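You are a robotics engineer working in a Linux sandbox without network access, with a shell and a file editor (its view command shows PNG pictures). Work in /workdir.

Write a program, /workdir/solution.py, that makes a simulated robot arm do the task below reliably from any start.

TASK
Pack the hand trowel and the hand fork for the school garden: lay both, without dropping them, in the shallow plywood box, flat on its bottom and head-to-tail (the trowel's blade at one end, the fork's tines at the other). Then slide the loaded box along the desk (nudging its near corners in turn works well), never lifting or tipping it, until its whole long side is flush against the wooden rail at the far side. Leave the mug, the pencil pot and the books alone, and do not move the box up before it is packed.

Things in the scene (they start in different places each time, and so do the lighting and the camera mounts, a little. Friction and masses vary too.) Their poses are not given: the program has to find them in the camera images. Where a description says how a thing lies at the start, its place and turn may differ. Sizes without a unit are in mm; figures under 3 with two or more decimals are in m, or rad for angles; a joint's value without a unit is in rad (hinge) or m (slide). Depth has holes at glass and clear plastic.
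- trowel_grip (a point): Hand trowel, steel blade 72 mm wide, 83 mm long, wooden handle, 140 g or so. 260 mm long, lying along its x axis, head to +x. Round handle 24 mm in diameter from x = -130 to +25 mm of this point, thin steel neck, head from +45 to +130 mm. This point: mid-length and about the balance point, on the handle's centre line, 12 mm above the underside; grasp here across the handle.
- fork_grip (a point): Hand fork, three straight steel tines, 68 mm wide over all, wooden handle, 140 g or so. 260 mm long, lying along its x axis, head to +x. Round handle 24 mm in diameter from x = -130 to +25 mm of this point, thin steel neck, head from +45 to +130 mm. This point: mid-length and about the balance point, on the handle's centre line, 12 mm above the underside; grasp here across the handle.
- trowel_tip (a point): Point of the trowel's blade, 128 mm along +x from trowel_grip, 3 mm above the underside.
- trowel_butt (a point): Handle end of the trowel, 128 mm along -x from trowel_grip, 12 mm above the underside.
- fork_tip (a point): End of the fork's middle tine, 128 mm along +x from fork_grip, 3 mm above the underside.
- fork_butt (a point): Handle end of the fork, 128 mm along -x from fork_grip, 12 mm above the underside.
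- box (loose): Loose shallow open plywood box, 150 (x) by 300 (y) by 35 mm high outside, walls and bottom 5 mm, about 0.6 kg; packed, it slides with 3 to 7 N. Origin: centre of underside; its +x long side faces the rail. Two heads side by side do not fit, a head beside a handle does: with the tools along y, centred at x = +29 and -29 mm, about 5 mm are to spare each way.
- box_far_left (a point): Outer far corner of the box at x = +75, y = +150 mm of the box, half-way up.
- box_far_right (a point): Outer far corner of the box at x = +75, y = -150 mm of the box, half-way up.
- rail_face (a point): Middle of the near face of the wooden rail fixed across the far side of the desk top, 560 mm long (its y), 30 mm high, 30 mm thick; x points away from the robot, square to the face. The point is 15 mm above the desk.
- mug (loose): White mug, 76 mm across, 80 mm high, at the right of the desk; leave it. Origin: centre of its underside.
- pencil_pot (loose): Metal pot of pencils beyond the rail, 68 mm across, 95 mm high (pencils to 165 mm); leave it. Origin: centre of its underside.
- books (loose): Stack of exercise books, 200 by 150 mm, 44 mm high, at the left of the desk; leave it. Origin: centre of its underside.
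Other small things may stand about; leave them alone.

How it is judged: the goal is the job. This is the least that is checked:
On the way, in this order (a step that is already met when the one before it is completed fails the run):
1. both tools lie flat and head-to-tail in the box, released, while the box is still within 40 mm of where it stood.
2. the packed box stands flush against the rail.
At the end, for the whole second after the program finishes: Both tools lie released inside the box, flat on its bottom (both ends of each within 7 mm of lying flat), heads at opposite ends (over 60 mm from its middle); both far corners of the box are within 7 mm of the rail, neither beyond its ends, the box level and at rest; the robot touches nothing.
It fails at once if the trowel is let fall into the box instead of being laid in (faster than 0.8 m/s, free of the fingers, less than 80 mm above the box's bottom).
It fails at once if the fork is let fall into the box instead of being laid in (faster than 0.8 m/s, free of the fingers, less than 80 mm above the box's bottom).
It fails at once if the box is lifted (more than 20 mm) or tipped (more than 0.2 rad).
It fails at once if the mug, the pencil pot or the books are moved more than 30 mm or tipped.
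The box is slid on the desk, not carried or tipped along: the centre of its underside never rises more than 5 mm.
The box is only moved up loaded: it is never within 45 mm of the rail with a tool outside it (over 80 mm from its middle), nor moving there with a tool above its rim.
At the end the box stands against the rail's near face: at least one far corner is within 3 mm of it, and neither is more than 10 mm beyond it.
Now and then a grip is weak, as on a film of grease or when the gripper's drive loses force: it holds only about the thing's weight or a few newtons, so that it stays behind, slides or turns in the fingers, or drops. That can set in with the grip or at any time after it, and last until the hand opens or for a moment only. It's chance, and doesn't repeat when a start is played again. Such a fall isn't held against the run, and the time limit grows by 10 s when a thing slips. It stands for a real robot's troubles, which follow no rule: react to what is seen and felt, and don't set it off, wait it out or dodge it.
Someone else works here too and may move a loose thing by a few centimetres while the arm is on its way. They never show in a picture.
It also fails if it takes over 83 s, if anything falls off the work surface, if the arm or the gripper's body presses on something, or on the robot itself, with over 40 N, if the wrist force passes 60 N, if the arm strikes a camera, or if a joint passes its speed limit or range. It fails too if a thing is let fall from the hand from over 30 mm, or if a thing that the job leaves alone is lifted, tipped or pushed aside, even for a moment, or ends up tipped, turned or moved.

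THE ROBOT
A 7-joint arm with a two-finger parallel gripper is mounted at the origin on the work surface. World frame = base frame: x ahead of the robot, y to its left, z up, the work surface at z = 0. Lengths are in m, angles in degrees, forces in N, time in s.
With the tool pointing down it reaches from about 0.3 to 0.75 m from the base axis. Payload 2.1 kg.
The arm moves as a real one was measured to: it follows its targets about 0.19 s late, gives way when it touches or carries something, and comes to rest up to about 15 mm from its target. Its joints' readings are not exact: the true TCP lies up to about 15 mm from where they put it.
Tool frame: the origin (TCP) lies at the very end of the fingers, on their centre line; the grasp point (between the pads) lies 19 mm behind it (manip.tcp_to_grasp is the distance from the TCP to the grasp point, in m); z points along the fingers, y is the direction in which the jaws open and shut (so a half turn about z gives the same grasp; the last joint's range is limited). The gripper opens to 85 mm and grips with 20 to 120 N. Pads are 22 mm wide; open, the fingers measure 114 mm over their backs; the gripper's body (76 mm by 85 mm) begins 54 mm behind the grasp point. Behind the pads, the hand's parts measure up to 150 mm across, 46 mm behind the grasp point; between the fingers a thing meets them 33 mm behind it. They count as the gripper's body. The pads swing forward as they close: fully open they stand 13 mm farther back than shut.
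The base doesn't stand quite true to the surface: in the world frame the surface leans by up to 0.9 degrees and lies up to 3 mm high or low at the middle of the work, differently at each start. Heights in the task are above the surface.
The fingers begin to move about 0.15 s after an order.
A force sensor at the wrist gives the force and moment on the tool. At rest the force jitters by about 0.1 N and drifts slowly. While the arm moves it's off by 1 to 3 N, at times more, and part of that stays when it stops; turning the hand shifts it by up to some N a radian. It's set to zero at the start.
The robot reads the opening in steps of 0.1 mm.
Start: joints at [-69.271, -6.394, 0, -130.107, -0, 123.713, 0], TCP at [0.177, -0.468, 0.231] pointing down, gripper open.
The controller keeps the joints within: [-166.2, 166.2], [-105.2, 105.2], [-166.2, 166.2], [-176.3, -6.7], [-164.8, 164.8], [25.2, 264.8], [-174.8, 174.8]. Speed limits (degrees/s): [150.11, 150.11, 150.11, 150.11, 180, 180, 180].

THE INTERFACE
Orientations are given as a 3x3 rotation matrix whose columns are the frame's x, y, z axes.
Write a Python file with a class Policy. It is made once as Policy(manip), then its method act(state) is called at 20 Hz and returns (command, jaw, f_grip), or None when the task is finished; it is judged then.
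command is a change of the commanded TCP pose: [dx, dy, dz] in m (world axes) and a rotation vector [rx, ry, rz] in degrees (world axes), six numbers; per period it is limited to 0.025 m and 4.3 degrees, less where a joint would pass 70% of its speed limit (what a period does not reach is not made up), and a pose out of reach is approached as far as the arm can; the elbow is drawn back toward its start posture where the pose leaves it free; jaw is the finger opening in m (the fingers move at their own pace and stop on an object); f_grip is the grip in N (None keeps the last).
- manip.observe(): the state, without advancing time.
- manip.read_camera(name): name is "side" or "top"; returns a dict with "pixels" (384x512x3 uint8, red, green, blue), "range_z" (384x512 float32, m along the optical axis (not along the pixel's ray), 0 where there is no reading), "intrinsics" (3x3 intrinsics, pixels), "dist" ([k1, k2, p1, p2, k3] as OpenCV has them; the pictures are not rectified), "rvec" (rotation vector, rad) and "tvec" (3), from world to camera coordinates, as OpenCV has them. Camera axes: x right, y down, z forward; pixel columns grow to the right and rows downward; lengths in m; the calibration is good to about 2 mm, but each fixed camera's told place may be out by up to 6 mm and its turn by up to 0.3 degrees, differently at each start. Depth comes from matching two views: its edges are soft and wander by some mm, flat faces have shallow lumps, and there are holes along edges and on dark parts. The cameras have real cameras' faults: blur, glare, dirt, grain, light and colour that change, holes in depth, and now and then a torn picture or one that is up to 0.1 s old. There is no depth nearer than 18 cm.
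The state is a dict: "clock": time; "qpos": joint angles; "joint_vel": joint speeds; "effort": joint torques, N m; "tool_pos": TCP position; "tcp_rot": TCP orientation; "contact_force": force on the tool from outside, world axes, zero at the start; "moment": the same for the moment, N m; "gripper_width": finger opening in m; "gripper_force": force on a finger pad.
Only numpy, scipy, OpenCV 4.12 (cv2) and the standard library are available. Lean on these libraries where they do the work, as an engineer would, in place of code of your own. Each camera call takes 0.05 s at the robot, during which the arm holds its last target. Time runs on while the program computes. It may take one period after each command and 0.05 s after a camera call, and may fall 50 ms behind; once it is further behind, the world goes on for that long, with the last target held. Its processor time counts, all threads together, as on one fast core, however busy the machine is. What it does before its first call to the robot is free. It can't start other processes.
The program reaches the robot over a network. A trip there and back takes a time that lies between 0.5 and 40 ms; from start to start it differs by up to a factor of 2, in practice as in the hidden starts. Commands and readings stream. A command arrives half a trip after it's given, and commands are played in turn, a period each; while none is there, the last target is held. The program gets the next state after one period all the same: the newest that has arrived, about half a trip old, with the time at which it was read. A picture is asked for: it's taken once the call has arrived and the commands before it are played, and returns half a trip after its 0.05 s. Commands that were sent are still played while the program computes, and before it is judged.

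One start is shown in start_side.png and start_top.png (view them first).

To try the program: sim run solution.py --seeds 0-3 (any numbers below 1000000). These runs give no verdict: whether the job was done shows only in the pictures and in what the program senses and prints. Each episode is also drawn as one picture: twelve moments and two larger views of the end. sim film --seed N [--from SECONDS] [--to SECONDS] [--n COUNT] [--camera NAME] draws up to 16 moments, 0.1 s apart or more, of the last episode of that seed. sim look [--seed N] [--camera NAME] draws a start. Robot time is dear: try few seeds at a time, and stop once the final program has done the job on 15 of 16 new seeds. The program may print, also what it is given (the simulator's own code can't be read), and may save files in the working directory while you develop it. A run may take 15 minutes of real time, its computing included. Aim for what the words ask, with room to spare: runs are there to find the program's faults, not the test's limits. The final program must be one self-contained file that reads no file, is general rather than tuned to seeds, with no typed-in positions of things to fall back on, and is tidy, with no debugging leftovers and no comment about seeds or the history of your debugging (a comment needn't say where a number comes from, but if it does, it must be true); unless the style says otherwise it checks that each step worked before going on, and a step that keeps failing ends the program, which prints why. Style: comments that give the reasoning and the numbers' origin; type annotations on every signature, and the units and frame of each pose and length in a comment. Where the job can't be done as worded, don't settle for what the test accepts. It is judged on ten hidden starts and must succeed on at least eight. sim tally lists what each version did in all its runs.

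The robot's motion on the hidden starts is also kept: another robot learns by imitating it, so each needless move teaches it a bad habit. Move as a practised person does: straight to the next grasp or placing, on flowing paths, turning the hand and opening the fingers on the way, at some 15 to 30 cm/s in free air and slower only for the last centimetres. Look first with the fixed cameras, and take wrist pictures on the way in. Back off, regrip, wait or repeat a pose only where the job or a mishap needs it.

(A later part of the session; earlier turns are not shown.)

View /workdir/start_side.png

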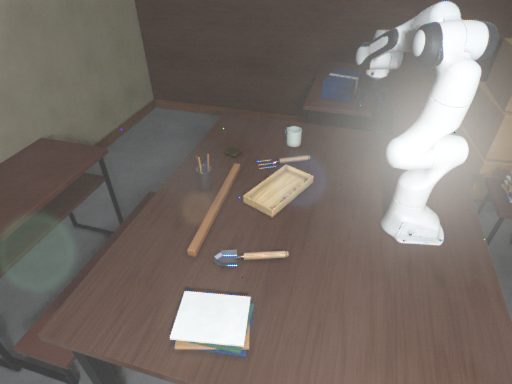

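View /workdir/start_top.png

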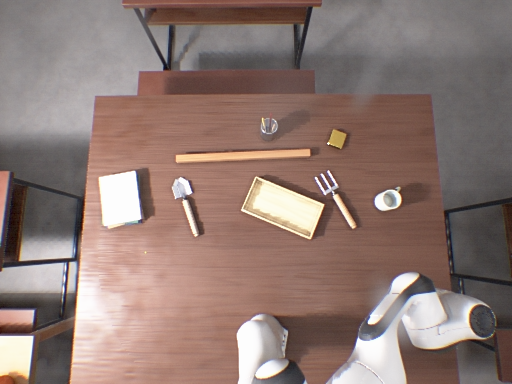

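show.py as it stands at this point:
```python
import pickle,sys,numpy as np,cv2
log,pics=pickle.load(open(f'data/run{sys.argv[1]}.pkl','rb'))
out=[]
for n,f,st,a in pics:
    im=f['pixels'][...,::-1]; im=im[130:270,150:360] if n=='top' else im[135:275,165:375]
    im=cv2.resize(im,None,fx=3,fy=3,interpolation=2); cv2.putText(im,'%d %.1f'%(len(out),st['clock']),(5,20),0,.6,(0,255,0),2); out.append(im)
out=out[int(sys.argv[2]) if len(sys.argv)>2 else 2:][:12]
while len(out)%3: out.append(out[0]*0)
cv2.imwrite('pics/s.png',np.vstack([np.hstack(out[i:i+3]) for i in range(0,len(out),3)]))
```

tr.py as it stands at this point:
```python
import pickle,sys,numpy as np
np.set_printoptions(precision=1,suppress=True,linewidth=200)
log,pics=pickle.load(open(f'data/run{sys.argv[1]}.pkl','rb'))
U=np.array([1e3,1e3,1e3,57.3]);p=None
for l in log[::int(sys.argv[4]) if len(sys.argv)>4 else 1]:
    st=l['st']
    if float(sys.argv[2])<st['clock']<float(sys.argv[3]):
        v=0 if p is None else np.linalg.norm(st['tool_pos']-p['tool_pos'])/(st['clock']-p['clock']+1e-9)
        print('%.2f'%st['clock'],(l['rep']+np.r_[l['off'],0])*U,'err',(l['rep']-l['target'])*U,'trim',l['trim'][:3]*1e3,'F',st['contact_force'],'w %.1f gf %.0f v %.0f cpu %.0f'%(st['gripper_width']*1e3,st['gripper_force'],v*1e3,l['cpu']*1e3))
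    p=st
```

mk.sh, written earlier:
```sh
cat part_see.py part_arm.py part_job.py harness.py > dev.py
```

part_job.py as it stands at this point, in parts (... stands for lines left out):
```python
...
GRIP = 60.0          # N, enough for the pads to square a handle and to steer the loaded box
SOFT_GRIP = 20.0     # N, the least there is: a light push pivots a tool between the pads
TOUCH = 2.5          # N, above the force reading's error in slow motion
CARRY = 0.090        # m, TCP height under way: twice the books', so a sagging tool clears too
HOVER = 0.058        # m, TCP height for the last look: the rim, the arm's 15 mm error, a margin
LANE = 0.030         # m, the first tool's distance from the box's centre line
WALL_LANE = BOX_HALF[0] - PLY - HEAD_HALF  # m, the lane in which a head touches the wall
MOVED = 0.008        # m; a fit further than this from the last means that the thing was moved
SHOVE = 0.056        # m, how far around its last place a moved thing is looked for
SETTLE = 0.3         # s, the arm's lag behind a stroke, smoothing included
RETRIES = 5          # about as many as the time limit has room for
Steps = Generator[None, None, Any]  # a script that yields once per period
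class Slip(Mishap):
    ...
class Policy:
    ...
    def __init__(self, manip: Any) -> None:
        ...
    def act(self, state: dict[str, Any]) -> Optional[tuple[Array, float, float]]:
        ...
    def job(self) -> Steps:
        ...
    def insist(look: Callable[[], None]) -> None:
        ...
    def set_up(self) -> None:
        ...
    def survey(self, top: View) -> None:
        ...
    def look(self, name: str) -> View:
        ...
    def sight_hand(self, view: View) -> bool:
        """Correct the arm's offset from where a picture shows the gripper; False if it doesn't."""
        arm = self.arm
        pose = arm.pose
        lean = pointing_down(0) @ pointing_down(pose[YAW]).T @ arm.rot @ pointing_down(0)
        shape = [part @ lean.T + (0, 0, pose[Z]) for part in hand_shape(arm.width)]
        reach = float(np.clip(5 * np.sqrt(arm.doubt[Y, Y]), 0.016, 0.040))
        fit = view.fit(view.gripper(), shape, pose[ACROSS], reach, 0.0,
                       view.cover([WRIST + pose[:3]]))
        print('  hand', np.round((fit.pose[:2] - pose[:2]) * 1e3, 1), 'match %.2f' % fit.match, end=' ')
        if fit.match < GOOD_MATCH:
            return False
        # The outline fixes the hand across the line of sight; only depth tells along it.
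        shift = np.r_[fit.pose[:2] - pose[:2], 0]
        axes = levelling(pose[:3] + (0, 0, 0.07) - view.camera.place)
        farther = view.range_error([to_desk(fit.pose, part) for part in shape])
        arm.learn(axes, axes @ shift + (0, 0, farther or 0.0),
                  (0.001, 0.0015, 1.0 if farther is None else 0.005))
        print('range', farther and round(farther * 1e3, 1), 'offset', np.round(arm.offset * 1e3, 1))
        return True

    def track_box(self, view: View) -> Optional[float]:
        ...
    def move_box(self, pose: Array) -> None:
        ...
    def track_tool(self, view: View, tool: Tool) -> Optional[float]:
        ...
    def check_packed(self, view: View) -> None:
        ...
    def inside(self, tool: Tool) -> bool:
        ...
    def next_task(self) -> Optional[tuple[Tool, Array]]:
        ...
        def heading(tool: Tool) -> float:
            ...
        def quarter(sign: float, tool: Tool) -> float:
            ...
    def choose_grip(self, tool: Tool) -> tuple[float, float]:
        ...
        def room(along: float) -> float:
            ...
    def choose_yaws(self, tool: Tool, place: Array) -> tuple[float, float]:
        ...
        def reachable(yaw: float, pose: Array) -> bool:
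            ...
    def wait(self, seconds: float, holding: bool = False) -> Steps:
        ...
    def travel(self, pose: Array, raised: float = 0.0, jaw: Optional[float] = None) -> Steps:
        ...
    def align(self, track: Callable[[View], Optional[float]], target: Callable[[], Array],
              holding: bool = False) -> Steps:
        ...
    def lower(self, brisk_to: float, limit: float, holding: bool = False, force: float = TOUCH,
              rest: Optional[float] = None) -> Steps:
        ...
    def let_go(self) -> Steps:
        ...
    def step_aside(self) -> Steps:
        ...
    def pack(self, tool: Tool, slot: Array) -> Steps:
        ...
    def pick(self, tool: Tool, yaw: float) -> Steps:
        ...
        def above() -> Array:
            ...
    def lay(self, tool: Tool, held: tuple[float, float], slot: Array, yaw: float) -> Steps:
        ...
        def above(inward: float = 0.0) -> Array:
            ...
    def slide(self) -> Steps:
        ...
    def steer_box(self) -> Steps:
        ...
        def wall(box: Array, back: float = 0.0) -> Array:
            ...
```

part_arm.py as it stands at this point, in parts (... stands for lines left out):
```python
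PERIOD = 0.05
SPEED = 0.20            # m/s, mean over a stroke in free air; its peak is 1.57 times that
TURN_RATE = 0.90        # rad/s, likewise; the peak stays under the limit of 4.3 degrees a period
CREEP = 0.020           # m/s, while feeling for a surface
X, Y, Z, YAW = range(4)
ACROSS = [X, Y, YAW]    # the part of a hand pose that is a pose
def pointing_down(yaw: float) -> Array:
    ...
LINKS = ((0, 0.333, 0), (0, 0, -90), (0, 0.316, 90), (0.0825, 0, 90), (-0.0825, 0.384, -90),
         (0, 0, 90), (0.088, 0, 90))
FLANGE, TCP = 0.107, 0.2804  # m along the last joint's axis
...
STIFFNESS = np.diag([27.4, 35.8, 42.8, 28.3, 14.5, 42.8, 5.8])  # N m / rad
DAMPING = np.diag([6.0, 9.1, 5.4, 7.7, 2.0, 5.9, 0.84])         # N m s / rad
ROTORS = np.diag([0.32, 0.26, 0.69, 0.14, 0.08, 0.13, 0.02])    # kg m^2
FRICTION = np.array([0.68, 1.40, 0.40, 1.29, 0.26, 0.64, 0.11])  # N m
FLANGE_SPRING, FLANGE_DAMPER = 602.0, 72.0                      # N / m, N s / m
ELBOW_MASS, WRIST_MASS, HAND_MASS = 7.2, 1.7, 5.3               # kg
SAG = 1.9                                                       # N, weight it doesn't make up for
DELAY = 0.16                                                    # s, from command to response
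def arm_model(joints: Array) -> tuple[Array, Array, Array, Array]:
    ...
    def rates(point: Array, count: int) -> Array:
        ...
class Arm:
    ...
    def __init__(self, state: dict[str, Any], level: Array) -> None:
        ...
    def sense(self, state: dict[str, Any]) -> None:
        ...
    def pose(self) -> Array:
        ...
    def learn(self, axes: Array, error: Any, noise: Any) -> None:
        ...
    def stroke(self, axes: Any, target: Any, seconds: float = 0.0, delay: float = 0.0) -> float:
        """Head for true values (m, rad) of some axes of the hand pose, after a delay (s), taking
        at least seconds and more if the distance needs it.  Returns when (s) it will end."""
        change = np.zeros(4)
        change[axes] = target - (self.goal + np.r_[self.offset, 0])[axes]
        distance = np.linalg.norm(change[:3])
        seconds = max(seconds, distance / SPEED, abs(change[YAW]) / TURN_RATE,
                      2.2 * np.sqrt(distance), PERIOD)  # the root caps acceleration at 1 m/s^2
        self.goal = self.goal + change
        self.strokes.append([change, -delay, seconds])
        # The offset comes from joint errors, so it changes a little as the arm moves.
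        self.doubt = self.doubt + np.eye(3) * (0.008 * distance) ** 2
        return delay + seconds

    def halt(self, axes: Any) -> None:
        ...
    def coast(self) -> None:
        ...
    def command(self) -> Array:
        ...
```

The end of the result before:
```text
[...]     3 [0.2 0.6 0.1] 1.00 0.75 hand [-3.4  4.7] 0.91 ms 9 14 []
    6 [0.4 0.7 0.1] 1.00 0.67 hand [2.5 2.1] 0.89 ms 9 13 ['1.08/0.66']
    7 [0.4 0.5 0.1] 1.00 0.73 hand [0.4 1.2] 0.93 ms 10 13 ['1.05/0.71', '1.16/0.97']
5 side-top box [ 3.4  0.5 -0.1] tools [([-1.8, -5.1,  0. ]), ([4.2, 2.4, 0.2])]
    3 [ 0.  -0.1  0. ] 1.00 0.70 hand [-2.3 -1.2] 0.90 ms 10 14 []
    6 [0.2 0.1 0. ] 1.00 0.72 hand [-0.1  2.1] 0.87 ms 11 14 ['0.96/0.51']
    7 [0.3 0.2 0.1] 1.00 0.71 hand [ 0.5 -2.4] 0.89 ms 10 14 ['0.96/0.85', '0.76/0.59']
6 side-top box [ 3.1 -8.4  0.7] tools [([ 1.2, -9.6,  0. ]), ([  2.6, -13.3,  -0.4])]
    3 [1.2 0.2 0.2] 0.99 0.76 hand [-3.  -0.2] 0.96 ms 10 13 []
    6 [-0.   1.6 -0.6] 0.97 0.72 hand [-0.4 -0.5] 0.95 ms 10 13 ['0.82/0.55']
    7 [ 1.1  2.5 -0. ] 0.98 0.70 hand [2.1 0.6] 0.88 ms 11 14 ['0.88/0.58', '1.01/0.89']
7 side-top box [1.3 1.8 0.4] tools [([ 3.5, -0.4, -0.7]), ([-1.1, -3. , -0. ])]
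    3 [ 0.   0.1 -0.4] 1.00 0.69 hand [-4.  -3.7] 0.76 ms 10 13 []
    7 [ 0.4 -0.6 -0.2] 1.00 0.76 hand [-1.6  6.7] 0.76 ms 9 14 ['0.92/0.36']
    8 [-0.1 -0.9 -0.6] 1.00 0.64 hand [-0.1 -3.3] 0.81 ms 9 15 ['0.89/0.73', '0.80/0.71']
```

```bash
cd /workdir; python - <<'E'
s=open('part_job.py').read()
s=s.replace("""        axes = levelling(pose[:3] + (0, 0, 0.07) - view.camera.place)
""","""        sight = pose[:3] + (0, 0, 0.07) - view.camera.place
        sideways = np.cross(sight, (0, 0, 1))
        axes = np.array([sideways, np.cross(sight, sideways), sight])
        axes /= np.linalg.norm(axes, axis=1, keepdims=True)
""").replace("(0.001, 0.0015, 1.0","(0.001, 0.0025, 1.0")
open('part_job.py','w').write(s)
s=open('part_arm.py').read()
s=s.replace("np.eye(3) * (0.008 * distance) ** 2","np.diag(np.square(distance * np.array([0.01, 0.01, 0.005])))")
open('part_arm.py','w').write(s)
E
sh mk.sh
cat > mkinj.sh <<'E'
# name, which carry, distance from the box at which to drop
cat dev.py > $1.py; cat >> $1.py <<F
_S=dict(n=0,was=False,t=None)
def inject(s,st,r):
    a=s.p.arm;hold=r[1]==0 and .017<st['gripper_width']<.03 and a.pose[2]>.04
    if hold and not _S['was']: _S['n']+=1
    _S['was']=hold
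    if _S['t'] is None and hold and _S['n']==$2 and np.linalg.norm(a.pose[:2]-s.p.box[:2])<$3: _S['t']=st['clock'];print('INJECT',st['clock'])
    if _S['t'] is not None and st['clock']<_S['t']+.2: return r[0],.04,r[2]
    return r
F
E
sh mkinj.sh injA 1 .21; sh mkinj.sh injB 2 .12; sim run injA.py --seeds 8-9; sim run injB.py --seeds 10-11
```

```text
seed 8: ran (32.49 s, 0.61 s of it while the program computed)
  peaks (forces smoothed over 0.04 s; joint_speed as a share of its limit): {'wrist_N': 13.61, 'joint_speed': 0.31}; upsets: ['trowel was moved 16 mm at 2.2 s']
  printed:
      measure [-0.4  1.6] 0.0
      measure [ 1.  -1.9] 0.0
      hand [-6.1  4.8] match 1.00 range 5.0 offset [-5.2  0.5 -2.4]
      tool [ 9.1 12.3  0.3] 1.00 0.51 here 0.38 0.54
      hand [-0.6  1. ] match 1.00 range 0.1 offset [-5.5  0.9 -2.4]
      tool [0.  6.8 4.8] 1.00 0.41 here 1.00 0.46
      touch True 1.4 at [-3.1 -0.5] jaw 0.05349999999999999
      width 0.021942
    INJECT 6.3417
    At 6.9 s: the tool slipped out of the fingers.
      measure [-0.7 -0.6] 0.0
      measure [ 4.1 -1.5] 0.0
      hand [-1.5  0.5] match 0.95 range 1.6 offset [-6.5 -0.4 -4.1]
      tool [-8.7 -0.2 -0.2] 0.80 0.43 here 0.87 0.43
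      touch True -0.1 at [-3.8 -0.1] jaw 0.035500000000000004
      width 0.021942
      hand [-0.8 -3.1] match 0.86 range -0.8 offset [-7.4 -1.8 -3.9]
      box [ 0.4  0.  -0.3] 1.00 0.69
      touch True -0.5 at [ 0.1  0.3 -0.1] [0.03       0.         1.57079633]
      hand [ 0.2 -3.3] match 0.87 range -1.3 offset [-7.6 -3.4 -3.5]
      tool [ 4.4 -0.6 -0.2] 1.00 0.83 here 1.00 0.87
      touch True 1.0 at [-2.3 -0.4] jaw 0.05349999999999999
      box [-0.1 -0.8  0.4] 1.00 0.93
      packed [29.7  0.2 89.9] [30.  -0.8 88.1] 1.03 1.00
      width 0.021942
      hand [-0.6  0.4] match 0.90 range -1.0 offset [-8.1 -3.3 -4.2]
      box [ 0.7  0.5 -0.3] 1.00 0.77
      touch True -1.3 at [0.5 0.  0.2] [-0.02623781  0.         -1.57079633]
      hand [ 0.8 -3.4] match 0.89 range -0.3 offset [-7.7 -4.2 -3.6]
      box [-0.2 -0.2 -0.2] 1.00 0.63
      packed [-26.4   0.7 -89.8] [-28.9  -7.5 -87.9] 0.92 0.50
      wall 0.003392 17.2 [-2.8 -0.2  4.5]
      home gap 0.2 push 12.4 yaw 0.0 fz,z [-0.3 17.2] [ 5.8 18.5]
      box [-0.   3.4  0.1] 1.00 0.57
      final [-0.3  0.4] [-225.   75.]
    Done: both tools are packed and the box stands against the rail.
    saved run 8 t 31.1
seed 9: ran (37.61 s, 0.92 s of it while the program computed)
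  peaks (forces smoothed over 0.04 s; joint_speed as a share of its limit): {'wrist_N': 14.88, 'joint_speed': 0.56}; upsets: ['trowel was moved 22 mm at 2.0 s']
  printed:
      measure [ 1.5 -2.1] 0.0
      measure [-0.4 -2.7] 0.0
      hand [ 3.4 17.9] match 0.91 range 6.9 offset [ 4.5 10.1 -3.8]
      tool [ -8.2 -19.   -0.9] 1.00 0.91 here 0.03 0.89
      hand [0.2 2.4] match 0.88 range 1.9 offset [ 4.8 10.4 -4.3]
      tool [-1.4 -0.6 -0.6] 1.00 0.91 here 1.00 0.91
      touch True -0.3 at [-3.8 -0.2] jaw 0.05349999999999999
      width 0.021942
    INJECT 7.0
    At 7.5 s: the tool slipped out of the fingers.
      measure [24.6  8.1] 0.005
      measure [-0.3  0.6] 0.0
      hand [-5.3 -4.1] match 0.90 range 1.3 offset [-0.4  6.7 -4.1]
      box [ 0.4  0.1 -0.1] 1.00 0.86
      touch False -4.6 at [-48.    2.8] jaw 0.03
      width 0.022154
      hand [-0.5 -3. ] match 0.93 range -3.3 offset [-1.2  6.  -3.4]
      box [ 0.1 -0.1  0. ] 1.00 0.74
      early 11.167054916365851
      touch True 9.3 at [0.9 1.1 0.1] [ 0.03        0.         -1.57079633]
    At 18.9 s: the tool did not come to lie on the box's bottom.
      measure [5.  4.6] 0.005
      measure [-1.2 -1.7] 0.0
      hand [-2.8 -0.4] match 0.88 range -1.8 offset [-3.9  6.  -3. ]
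      tool [ 1.1 -1.1 -0.3] 0.98 0.85 here 1.00 0.85
      touch True 0.0 at [-3.3 -0.6] jaw 0.05349999999999999
      width 0.021942
      hand [ 2.6 -0.3] match 0.88 range 0.2 offset [-1.6  5.9 -3. ]
      box [ 0.   0.7 -0. ] 1.00 0.71
      touch True -0.8 at [ 0.5 -0.3 -0.7] [-0.02820408  0.          1.57079633]
      hand [1.6 2.4] match 0.90 range 3.7 offset [-0.6  6.3 -2.8]
      box [0.2 0.2 0. ] 1.00 0.82
      packed [-27.9   0.7  89.3] [-24.8   2.4  88.4] 1.03 0.96
      wall 0.003392 17.5 [-2.8 -0.3  3.3]
      home gap 1.4 push 12.3 yaw 0.1 fz,z [ 0.5 17.5] [ 6.2 19.3]
      box [-0.5  7.7  0.2] 0.99 0.70
      final [-0.1  1.1] [-65. 235.]
    Done: both tools are packed and the box stands against the rail.
    saved run 9 t 36.2
seed 8 drawn, picture: /workdir/pics/film_20_8.png
seed 9 drawn, picture: /workdir/pics/film_20_9.png
2 run
seed 10: ran (38.59 s, 0.97 s of it while the program computed)
  peaks (forces smoothed over 0.04 s; joint_speed as a share of its limit): {'wrist_N': 14.98, 'joint_speed': 0.46}
  printed:
      measure [ 0.6 -1.1] 0.0
      measure [-1.3 -0.5] 0.0
      hand [-3.9 17.3] match 0.89 range 7.0 offset [-2.3  9.7 -3.9]
      tool [ 0.2 -0.5  0.1] 0.96 0.74 here 0.96 0.74
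      touch True 3.5 at [-4.2 -0.5] jaw 0.05349999999999999
      width 0.021942
      hand [-1.4 -0.8] match 0.93 range -3.7 offset [-3.4  8.  -6.9]
      box [-0.  -0.2  0.3] 1.00 0.75
      touch True -1.1 at [ 0.9 -0.8 -0.7] [0.03       0.         1.57079633]
      hand [-3.6 -1.5] match 0.92 range 0.2 offset [-6.9  7.2 -6.2]
      tool [ 0.7  0.9 -0.2] 1.00 0.85 here 1.00 0.87
      touch True -2.2 at [-2.7 -0.7] jaw 0.05349999999999999
      box [ 0.2  0.2 -0.3] 1.00 1.00
      packed [29.2 -0.6 89.3] [27.  -1.  88.9] 0.93 1.00
      width 0.021942
    INJECT 14.3083
    At 14.9 s: the tool slipped out of the fingers.
      measure [14.5 35.4] 0.005
      measure [5.5 4.7] 0.005
      hand [2.  1.6] match 0.87 range 1.2 offset [-4.9  8.8 -4.7]
      box [ 0.2 -0.1  0.2] 1.00 0.73
      touch False -4.2 at [-4.  -0.5] jaw 0.03
      width 0.022472
      hand [-0.4 -0.4] match 0.91 range 0.2 offset [-5.2  8.5 -4.8]
      box [-0.1 -0.1 -0.1] 1.00 0.74
      early 7.235582223733214
      touch True 7.1 at [-0.3  0.   0.1] [-0.02838087  0.         -1.57079633]
    At 26.7 s: the tool did not come to lie on the box's bottom.
      measure [6.5 7.3] 0.005
      measure [7.  3.6] 0.005
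      hand [-0.4 -0.8] match 0.93 range 1.2 offset [-5.5  7.3 -5.1]
      box [0.2 0.2 0.4] 1.00 0.78
      wall 0.003392 17.7 [-3.5 -0.   5.5]
      home gap 0.6 push 12.8 yaw -0.1 fz,z [ 0.3 17.6] [ 7.9 18.5]
      box [-0.5  3.4 -0.1] 0.98 0.45
      final [0.9 0.1] [-52. 248.]
    Done: both tools are packed and the box stands against the rail.
    saved run 10 t 37.0
seed 11: ran (52.85 s, 1.12 s of it while the program computed)
  peaks (forces smoothed over 0.04 s; joint_speed as a share of its limit): {'wrist_N': 13.47, 'joint_speed': 0.56}
  printed:
      measure [ 0.4 -1.2] 0.0
      measure [-0.5 -0.3] 0.0
      hand [7.  3.6] match 0.93 range 5.1 offset [ 7.3 -0.2 -2.1]
      tool [-3.1 -0.5  0.8] 1.00 0.89 here 1.00 0.87
      touch True -0.5 at [-3.2  0.3] jaw 0.05349999999999999
      width 0.021942
      hand [-2.9 -3.2] match 0.90 range 0.2 offset [ 4.4 -2.3 -1.5]
      box [6.1 0.9 1.1] 0.92 0.76
      hand [-0.7  1.9] match 0.92 range 4.0 offset [ 4.3 -2.3 -1.9]
      box [0.7 0.9 0.1] 0.93 0.72
      touch True -0.8 at [-0.5  0.1  0.2] [0.03       0.         1.57079633]
      hand [-3.7  2.4] match 0.87 range 1.5 offset [ 1.3 -1.3 -1.9]
      tool [-1.2  5.   3. ] 1.00 0.85 here 1.00 0.81
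      touch True 0.5 at [-2.8 -0.9] jaw 0.05349999999999999
      box [-6.1 -1.8 -1.3] 0.93 1.00
      packed [29.8 -0.3 90.2] [34.9 -0.1 91.6] 0.47 1.00
      width 0.022048
    INJECT 15.1833
    At 15.7 s: the tool slipped out of the fingers.
      measure [21.2 31.2] 0.005
      measure [5.6 5.6] 0.005
      hand [ 2.2 -1. ] match 0.90 range 1.5 offset [ 3.6 -2.9 -2.7]
      box [3.5 2.8 0.7] 0.87 0.76
      touch False -4.4 at [-2.9  0.1] jaw 0.0315
      width 0.022260000000000002
      hand [-0.9 -0.8] match 0.82 range 0.2 offset [ 3.  -3.4 -2.7]
      box [-1.7 -0.5 -0.5] 0.79 0.78
      hand [-0.4 -0.5] match 0.80 range -0.0 offset [ 2.8 -3.5 -2.7]
      box [-1.6 -0.6 -0.4] 0.79 0.78
      hand [ 1.6 -5.2] match 0.81 range -6.6 offset [ 3.1 -3.6 -1.9]
      box [-1.7 -0.8 -0.4] 0.78 0.77
      hand [ 0.2 -1.9] match 0.79 range -2.9 offset [ 3.  -3.6 -1.6]
      box [-1.9 -1.4 -0.4] 0.77 0.78
    At 25.1 s: the side camera has lost the hand or its target.
      measure [5.1 4.2] 0.005
      measure [5.6 6.1] 0.005
      hand [-0.5 -2.3] match 0.91 range -5.5 offset [ 2.2 -2.9 -0.1]
      box [-0.  -0.1  0. ] 0.76 0.67
      hand [ 0.1 -0.1] match 0.88 range -0.5 offset [ 2.2 -2.8  0. ]
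      box [-0.1  0.2  0. ] 0.76 0.67
      hand [ 0.4 -0.5] match 0.81 range -1.5 offset [ 2.3 -2.7  0.2]
      box [ 0.1  0.7 -0. ] 0.77 0.66
      hand [0.1 0.6] match 0.82 range 0.3 offset [ 2.3 -2.6  0.2]
      box [ 0.2  0.6 -0. ] 0.77 0.66
    At 35.0 s: the side camera has lost the hand or its target.
      measure [3.9 6.9] 0.005
      measure [3.8 4.4] 0.005
      hand [0.1 0.7] match 0.87 range 3.9 offset [ 2.6 -3.7 -0.8]
      box [ 0.1 -1.1  0.1] 0.76 0.67
      hand [ 0.3 -3.3] match 0.85 range -2.1 offset [ 2.7 -4.5 -0.4]
      box [-0.1 -0.5  0. ] 0.76 0.66
      hand [-0.1  1.1] match 0.87 range 0.9 offset [ 2.7 -4.3 -0.5]
      box [-0.2 -0.2 -0. ] 0.76 0.66
      hand [0.1 0.8] match 0.87 range -0.4 offset [ 2.7 -4.1 -0.5]
      box [-0.1  0.1  0. ] 0.76 0.67
    At 40.4 s: the side camera has lost the hand or its target.
      measure [6.  4.2] 0.005
      measure [6.  4.8] 0.005
      hand [-0.2  1.5] match 0.89 range 1.4 offset [ 2.7 -3.5 -0.9]
      box [-0.  -0.2  0.1] 0.77 0.68
      hand [0.1 0.2] match 0.86 range 0.8 offset [ 2.7 -3.7 -1.1]
      box [-0.1  0.1  0. ] 0.76 0.67
      hand [-0.3 -1.2] match 0.90 range -0.7 offset [ 2.6 -3.9 -0.9]
      box [-0.2  0.4 -0. ] 0.77 0.65
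      hand [-0.1  0. ] match 0.89 range -4.6 offset [ 2.5 -3.1 -0.4]
      box [ 0.1  0.8 -0. ] 0.79 0.65
    At 45.8 s: the side camera has lost the hand or its target.
      measure [4.6 5.4] 0.005
      measure [6.7 4. ] 0.005
      hand [-0.1  0.8] match 0.91 range 1.8 offset [ 2.5 -3.4 -0.9]
      box [ 0.2 -1.4  0.1] 0.76 0.67
      hand [ 0.4 -0.4] match 0.85 range -1.6 offset [ 2.6 -3.1 -0.6]
      box [ 0.1 -0.7  0.1] 0.76 0.67
      hand [0.2 0.9] match 0.85 range 2.3 offset [ 2.8 -3.3 -0.9]
      box [-0.1 -0.4  0. ] 0.76 0.66
      hand [ 0.2 -0.2] match 0.87 range -0.2 offset [ 2.8 -3.3 -0.9]
      box [-0.1 -0.1  0.1] 0.76 0.67
    At 51.2 s: the side camera has lost the hand or its target.
    Giving up: 5 retries did not help, and the side camera has lost the hand or its target.
    saved run 11 t 51.5
seed 10 drawn, picture: /workdir/pics/film_22_10.png
seed 11 drawn, picture: /workdir/pics/film_22_11.png
2 run
```

```bash
cd /workdir; cat > t13.py <<'E'
exec(open('lib.py').read())
V=list(views(int(sys.argv[1])));out=[];o2=[]
for k,nm,f,st,a,v in V:
    if str(k) in sys.argv[2:]:
        b=fit_box(v,a['rail'],a['box'],.056,.25);print(k,nm,b.pose*U,b.match)
        out.append(crop(f,v,[(BOX_SHAPE,b.pose,(255,0,0))],a['box'],5,40,46))
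        g=np.clip((v.wood()-3.2)*120,0,255).astype(np.uint8);o2.append(crop(dict(pixels=np.dstack([g]*3)),v,[],a['box'],5,40,46))
sheet(out+o2,len(out))
E
python t13.py 11 3 6 9 16; python show.py 11 0
```

View /workdir/pics/t.png

View /workdir/pics/s.png

```text
3 side [462.6 -17.3 -11.7] 0.9154929577464789
6 top [457.1 -17.1 -12.9] 0.9285714285714286
9 side [459.2 -15.2 -12.7] 0.7945205479452054
16 side [457.9 -15.6 -12.9] 0.7741935483870968
```

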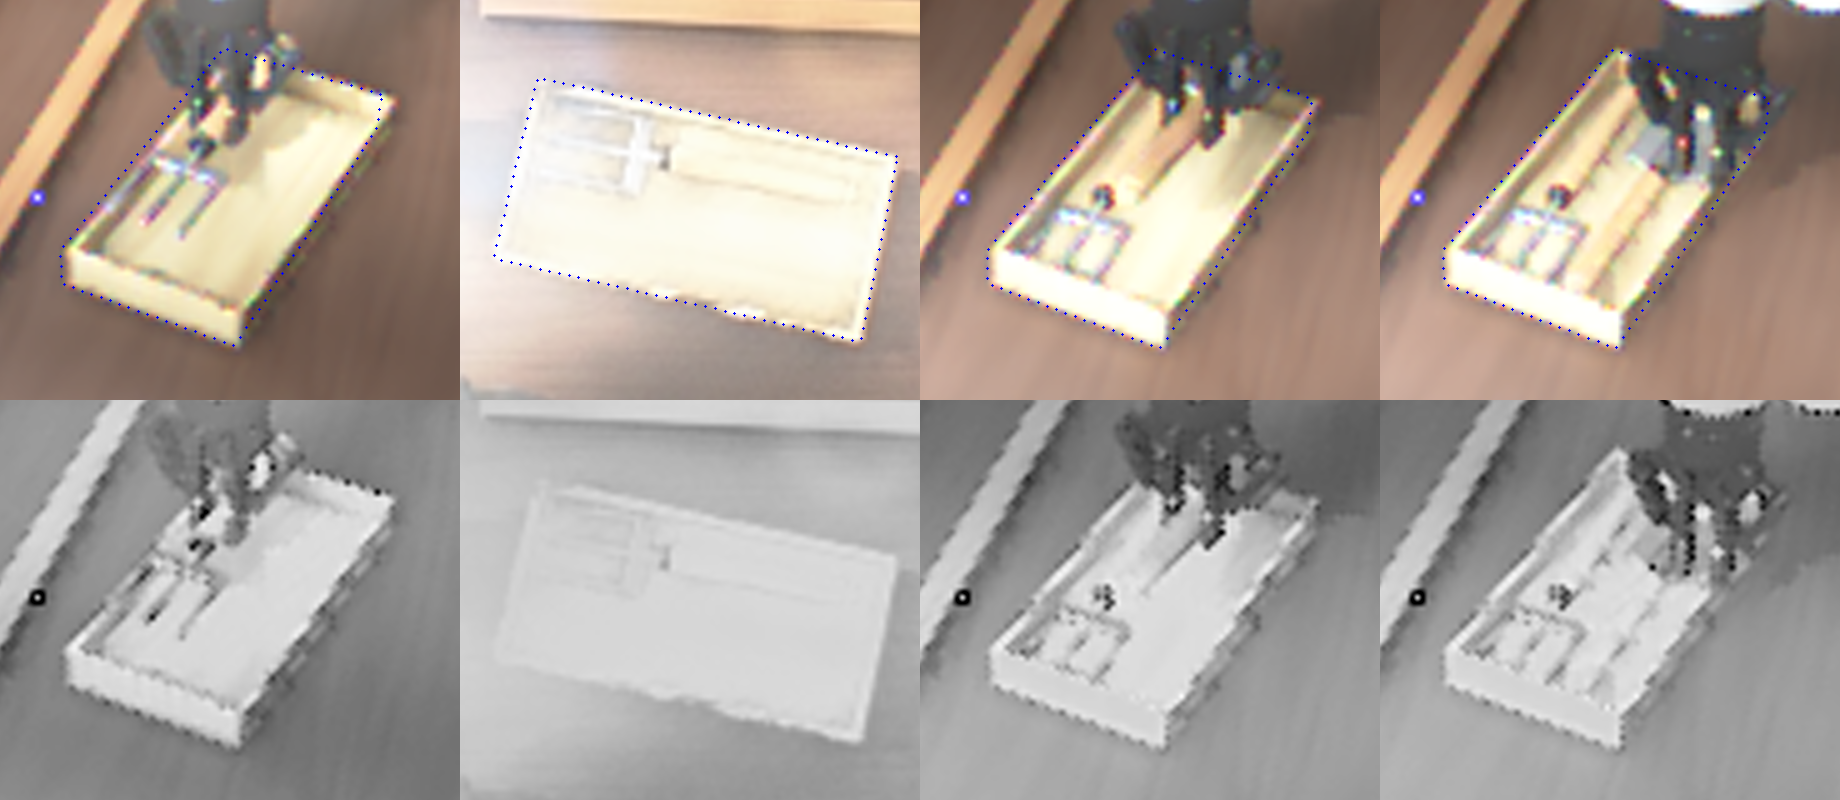

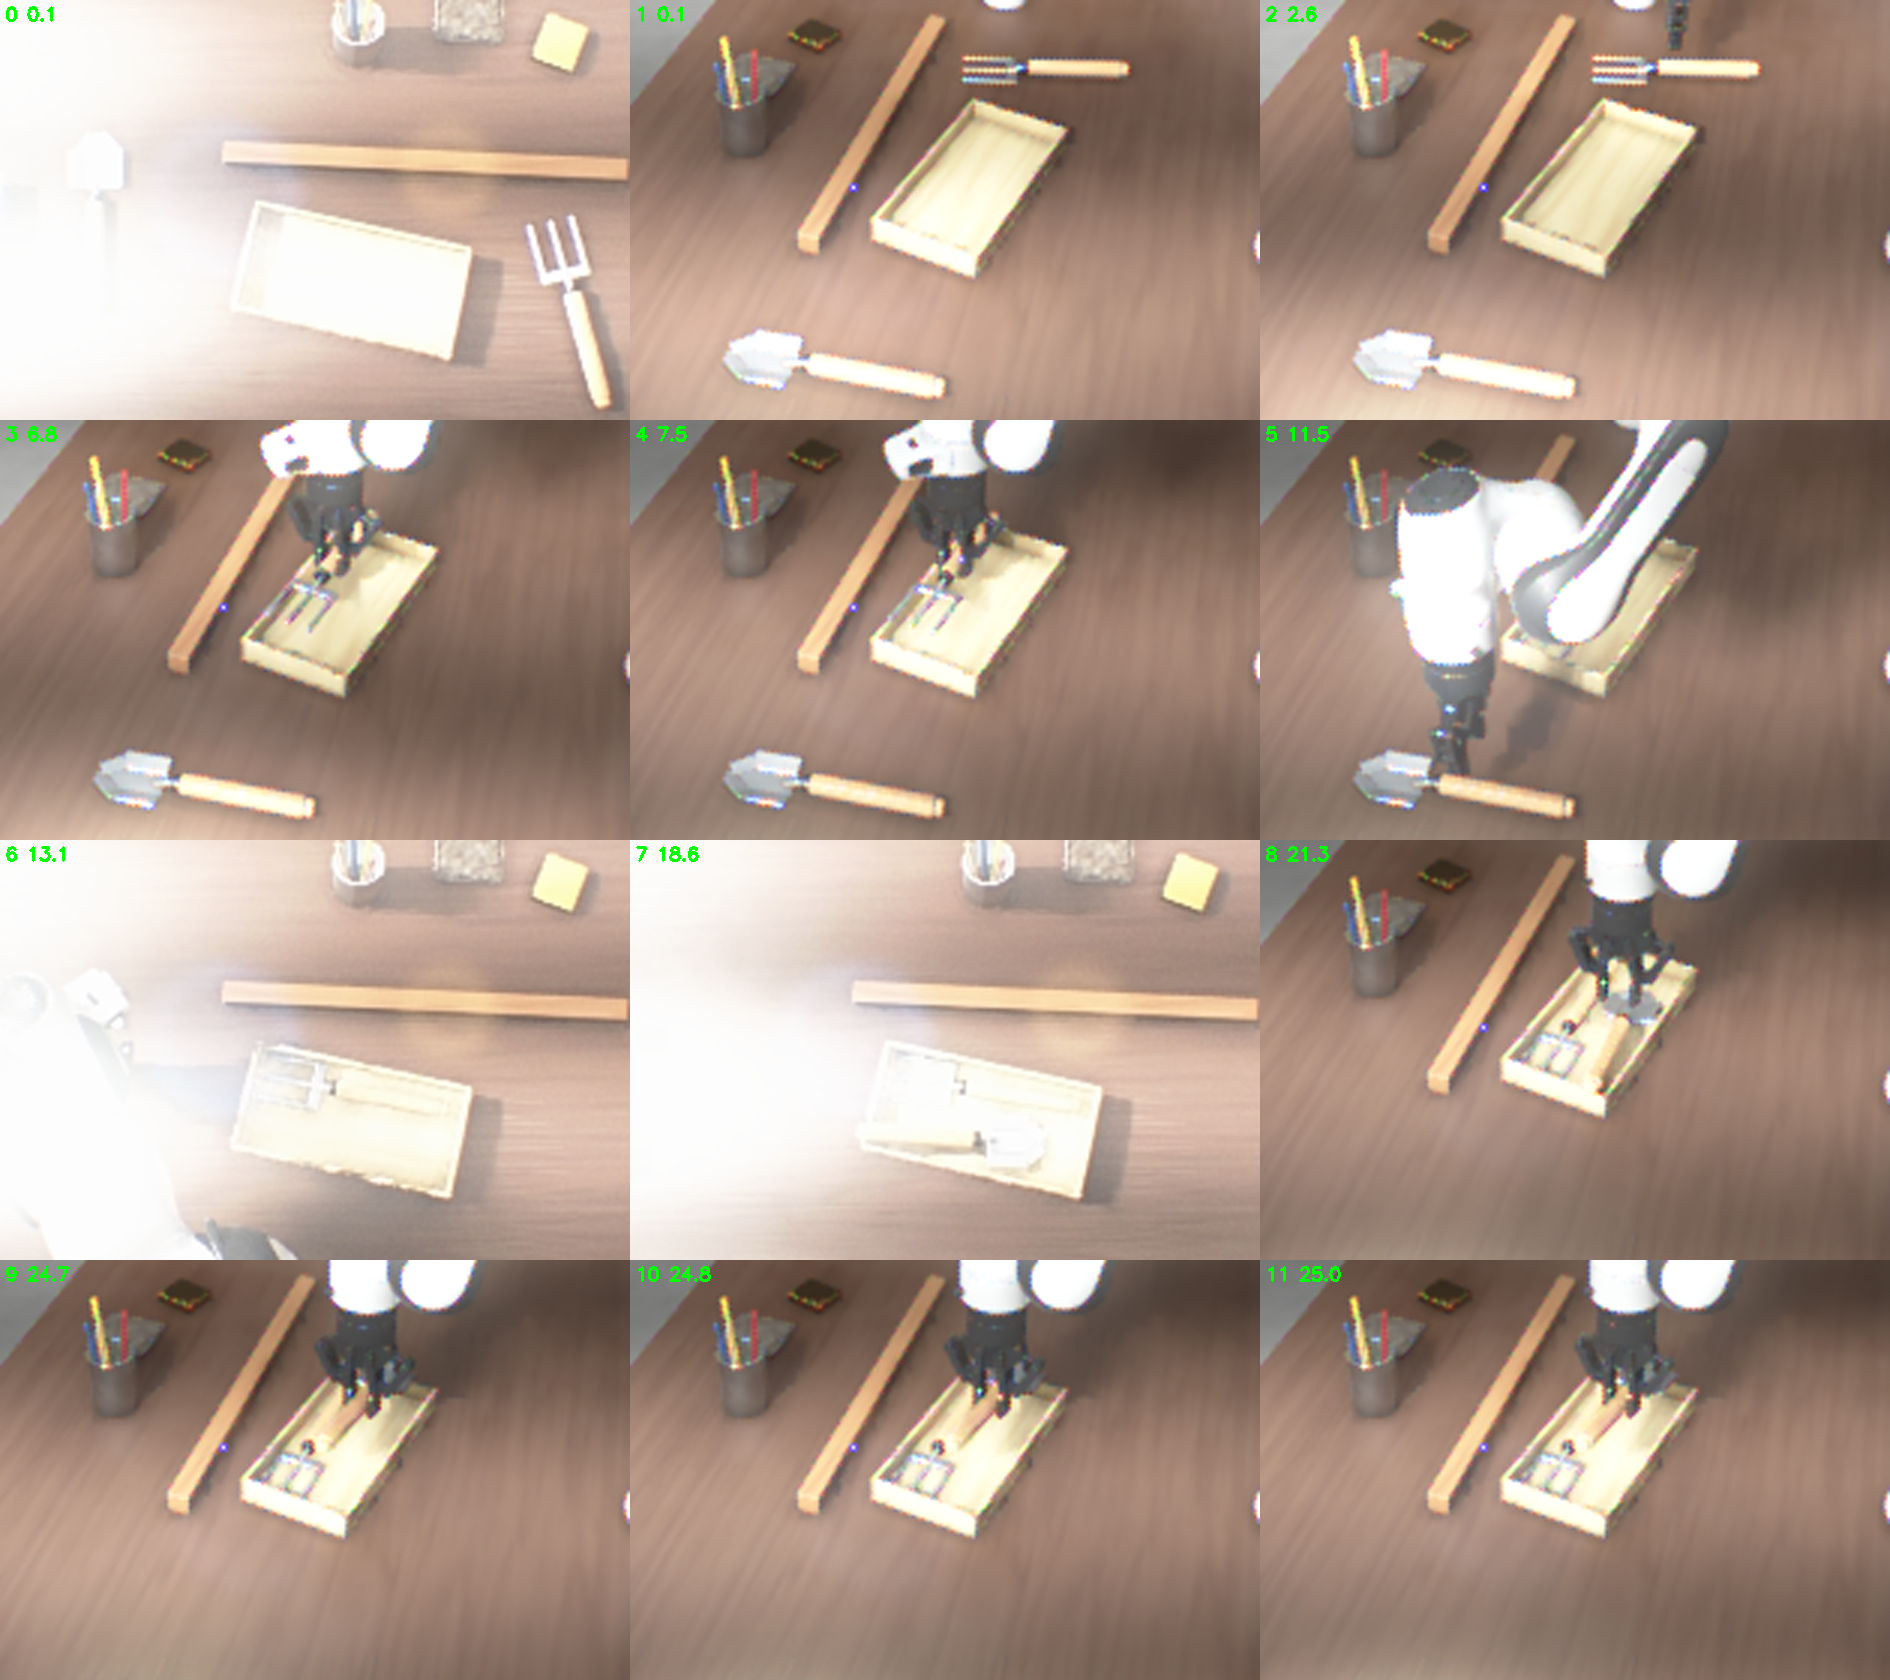

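```bash
cd /workdir; python tr.py 10 25.7 27.4; python show.py 10 6
```

View /workdir/pics/s.png

```text
25.74 [543.4  69.1  14.2 -73.2] err [0.  0.2 4.3 0.1] trim [ 2.8 -0.9  1.3] F [-0.6 -0.4 -1.1] w 22.5 gf 59 v 18 cpu 0
25.79 [543.4  69.1  13.2 -73.2] err [0.1 0.2 4.3 0.1] trim [ 2.8 -0.9  1.2] F [ 0.1 -0.2 -0.6] w 22.5 gf 59 v 21 cpu 0
25.84 [543.4  69.1  12.  -73.2] err [0.1 0.1 4.1 0.1] trim [ 2.8 -0.9  1.1] F [ 0.4  0.5 -0.6] w 22.5 gf 59 v 24 cpu 0
25.89 [543.3  69.1  10.7 -73.2] err [0.  0.1 3.9 0.1] trim [ 2.8 -0.9  1. ] F [ 0.3 -0.4 -0.7] w 22.5 gf 59 v 25 cpu 0
25.94 [543.3  69.1   9.4 -73.2] err [-0.   0.1  3.6  0.1] trim [ 2.8 -0.9  1. ] F [ 0.5 -0.2 -1.4] w 22.5 gf 59 v 25 cpu 0
25.99 [543.2  69.    8.2 -73.2] err [-0.1  0.1  3.4  0.1] trim [ 2.8 -0.9  0.9] F [ 0.3  0.2 -1.2] w 22.5 gf 59 v 25 cpu 1
26.04 [543.2  69.1   7.1 -73.2] err [-0.2  0.1  3.2  0.1] trim [ 2.9 -1.   0.9] F [-0.1  1.  -0. ] w 22.5 gf 59 v 22 cpu 1
26.09 [543.2  69.2   6.3 -73.2] err [-0.1  0.2  3.4  0.1] trim [ 2.9 -1.   0.9] F [-0.5  0.5  0.1] w 22.5 gf 59 v 17 cpu 0
26.14 [543.3  69.3   5.7 -73.2] err [-0.1  0.3  3.8  0.1] trim [ 2.9 -1.   0.8] F [-1.7 -0.5  4.2] w 22.5 gf 62 v 12 cpu 0
26.19 [543.3  69.2   5.7 -73.2] err [-0.   0.2  0.2  0.1] trim [ 2.9 -1.   0.8] F [-2.4 -0.1  4.2] w 22.5 gf 62 v 1 cpu 1
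26.24 [543.3  69.3   5.7 -73.2] err [-0.   0.3  0.6  0.1] trim [ 2.9 -1.1  0.8] F [-2.6  0.2  3.8] w 22.5 gf 62 v 1 cpu 0
26.29 [543.3  69.2   5.7 -73.2] err [-0.   0.3  1.1  0.1] trim [ 2.9 -1.1  0.8] F [-2.7  0.   4.4] w 22.5 gf 62 v 1 cpu 0
26.34 [543.3  69.3   5.7 -73.2] err [0.  0.3 1.8 0.1] trim [ 2.9 -1.1  0.8] F [-2.8 -0.1  3.9] w 22.5 gf 62 v 0 cpu 0
26.39 [543.4  69.3   5.7 -73.2] err [0.  0.3 2.7 0.1] trim [ 2.9 -1.1  0.8] F [-2.8 -0.2  3.8] w 22.5 gf 62 v 1 cpu 1
26.44 [543.4  69.3   5.7 -73.2] err [0.  0.3 3.6 0.1] trim [ 2.9 -1.2  0.7] F [-2.9 -0.1  3.8] w 22.5 gf 62 v 0 cpu 0
26.49 [543.4  69.3   5.7 -73.2] err [0.  0.3 4.5 0.1] trim [ 2.9 -1.2  0.5] F [-2.7 -0.2  4. ] w 22.5 gf 62 v 0 cpu 0
26.54 [543.3  69.2   5.7 -73.2] err [0.  0.3 5.4 0.1] trim [ 2.9 -1.2  0.3] F [-2.6 -0.3  4.1] w 22.5 gf 62 v 0 cpu 0
26.59 [543.3  69.2   5.7 -73.2] err [0.  0.3 6.4 0.1] trim [ 2.9 -1.2 -0.1] F [-2.9 -0.3  4.2] w 22.5 gf 62 v 0 cpu 0
26.64 [543.3  69.3   5.6 -73.2] err [-0.   0.3  7.4  0.1] trim [ 2.9 -1.3 -0.5] F [-2.9 -0.1  5.2] w 22.5 gf 62 v 1 cpu 1
26.69 [543.3  69.3   5.6 -73.2] err [-0.   0.3  8.3  0.1] trim [ 2.9 -1.3 -1. ] F [-3.  -0.2  6. ] w 22.5 gf 63 v 1 cpu 0
26.74 [543.3  69.2   5.6 -73.2] err [-0.   0.3  0.   0.1] trim [ 2.9 -1.3 -1. ] F [-3.6 -0.4  7.4] w 22.5 gf 64 v 1 cpu 1
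26.79 [543.3  69.2   5.5 -73.2] err [-0.   0.2 -0.1  0.1] trim [ 2.9 -1.4 -1. ] F [-3.9 -0.1  8.5] w 22.5 gf 65 v 1 cpu 0
26.84 [543.3  69.2   5.5 -73.2] err [-0.   0.3 -0.1  0.1] trim [ 2.9 -1.4 -1. ] F [-4.9 -0.2  9.6] w 22.5 gf 66 v 0 cpu 2
26.89 [543.5  69.2   5.8 -73.1] err [0.1 0.3 0.2 0.1] trim [ 2.9 -1.4 -1. ] F [-3.4 -0.4  2.5] w 22.5 gf 61 v 6 cpu 0
26.94 [543.8  69.2   6.  -73.1] err [0.5 0.2 0.4 0.1] trim [ 2.8 -1.4 -1.1] F [-0.3 -0.2  0.1] w 24.9 gf 0 v 9 cpu 0
26.99 [544.1  69.1   6.1 -73.1] err [0.8 0.2 0.5 0.1] trim [ 2.8 -1.4 -1.1] F [-0.2 -0.   0.4] w 32.0 gf 0 v 5 cpu 0
27.04 [544.2  69.1   6.1 -73.1] err [0.9 0.1 0.3 0.1] trim [ 2.7 -1.5 -1.2] F [-0.1 -0.1  0.2] w 36.3 gf 0 v 2 cpu 1
27.09 [544.3  69.1   6.1 -73.1] err [ 0.9  0.1 -0.6  0.1] trim [ 2.6 -1.5 -1.2] F [-0.3 -0.1  0.1] w 36.5 gf 0 v 2 cpu 0
27.14 [544.3  69.    6.1 -73.1] err [ 1.   0.1 -2.6  0.2] trim [ 2.5 -1.5 -1.3] F [ 0.  -0.2  0. ] w 36.5 gf 0 v 1 cpu 0
27.19 [544.3  69.    6.1 -73.1] err [ 1.   0.  -6.1  0.2] trim [ 2.4 -1.5 -1.3] F [ 0.1 -0.   0.2] w 36.5 gf 0 v 1 cpu 0
27.24 [544.4  69.    6.2 -73.1] err [  1.    0.1 -11.    0.2] trim [ 2.3 -1.5 -1.3] F [-0.3 -0.  -0.5] w 36.5 gf 0 v 1 cpu 0
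27.29 [544.7  69.    6.8 -73. ] err [  1.4   0.1 -16.9   0.2] trim [ 2.1 -1.5 -1.1] F [ 0.1  0.5 -0.4] w 36.5 gf 0 v 14 cpu 1
27.34 [545.8  69.2   8.9 -73. ] err [  2.4   0.2 -22.4   0.3] trim [ 1.9 -1.5 -0.9] F [ 0.1  0.2 -0.8] w 36.5 gf 0 v 48 cpu 0
27.39 [546.8  69.3  13.  -72.9] err [  3.4   0.3 -26.9   0.3] trim [ 1.6 -1.5 -0.6] F [-0.2  0.2 -2.5] w 36.5 gf 0 v 84 cpu 1
```

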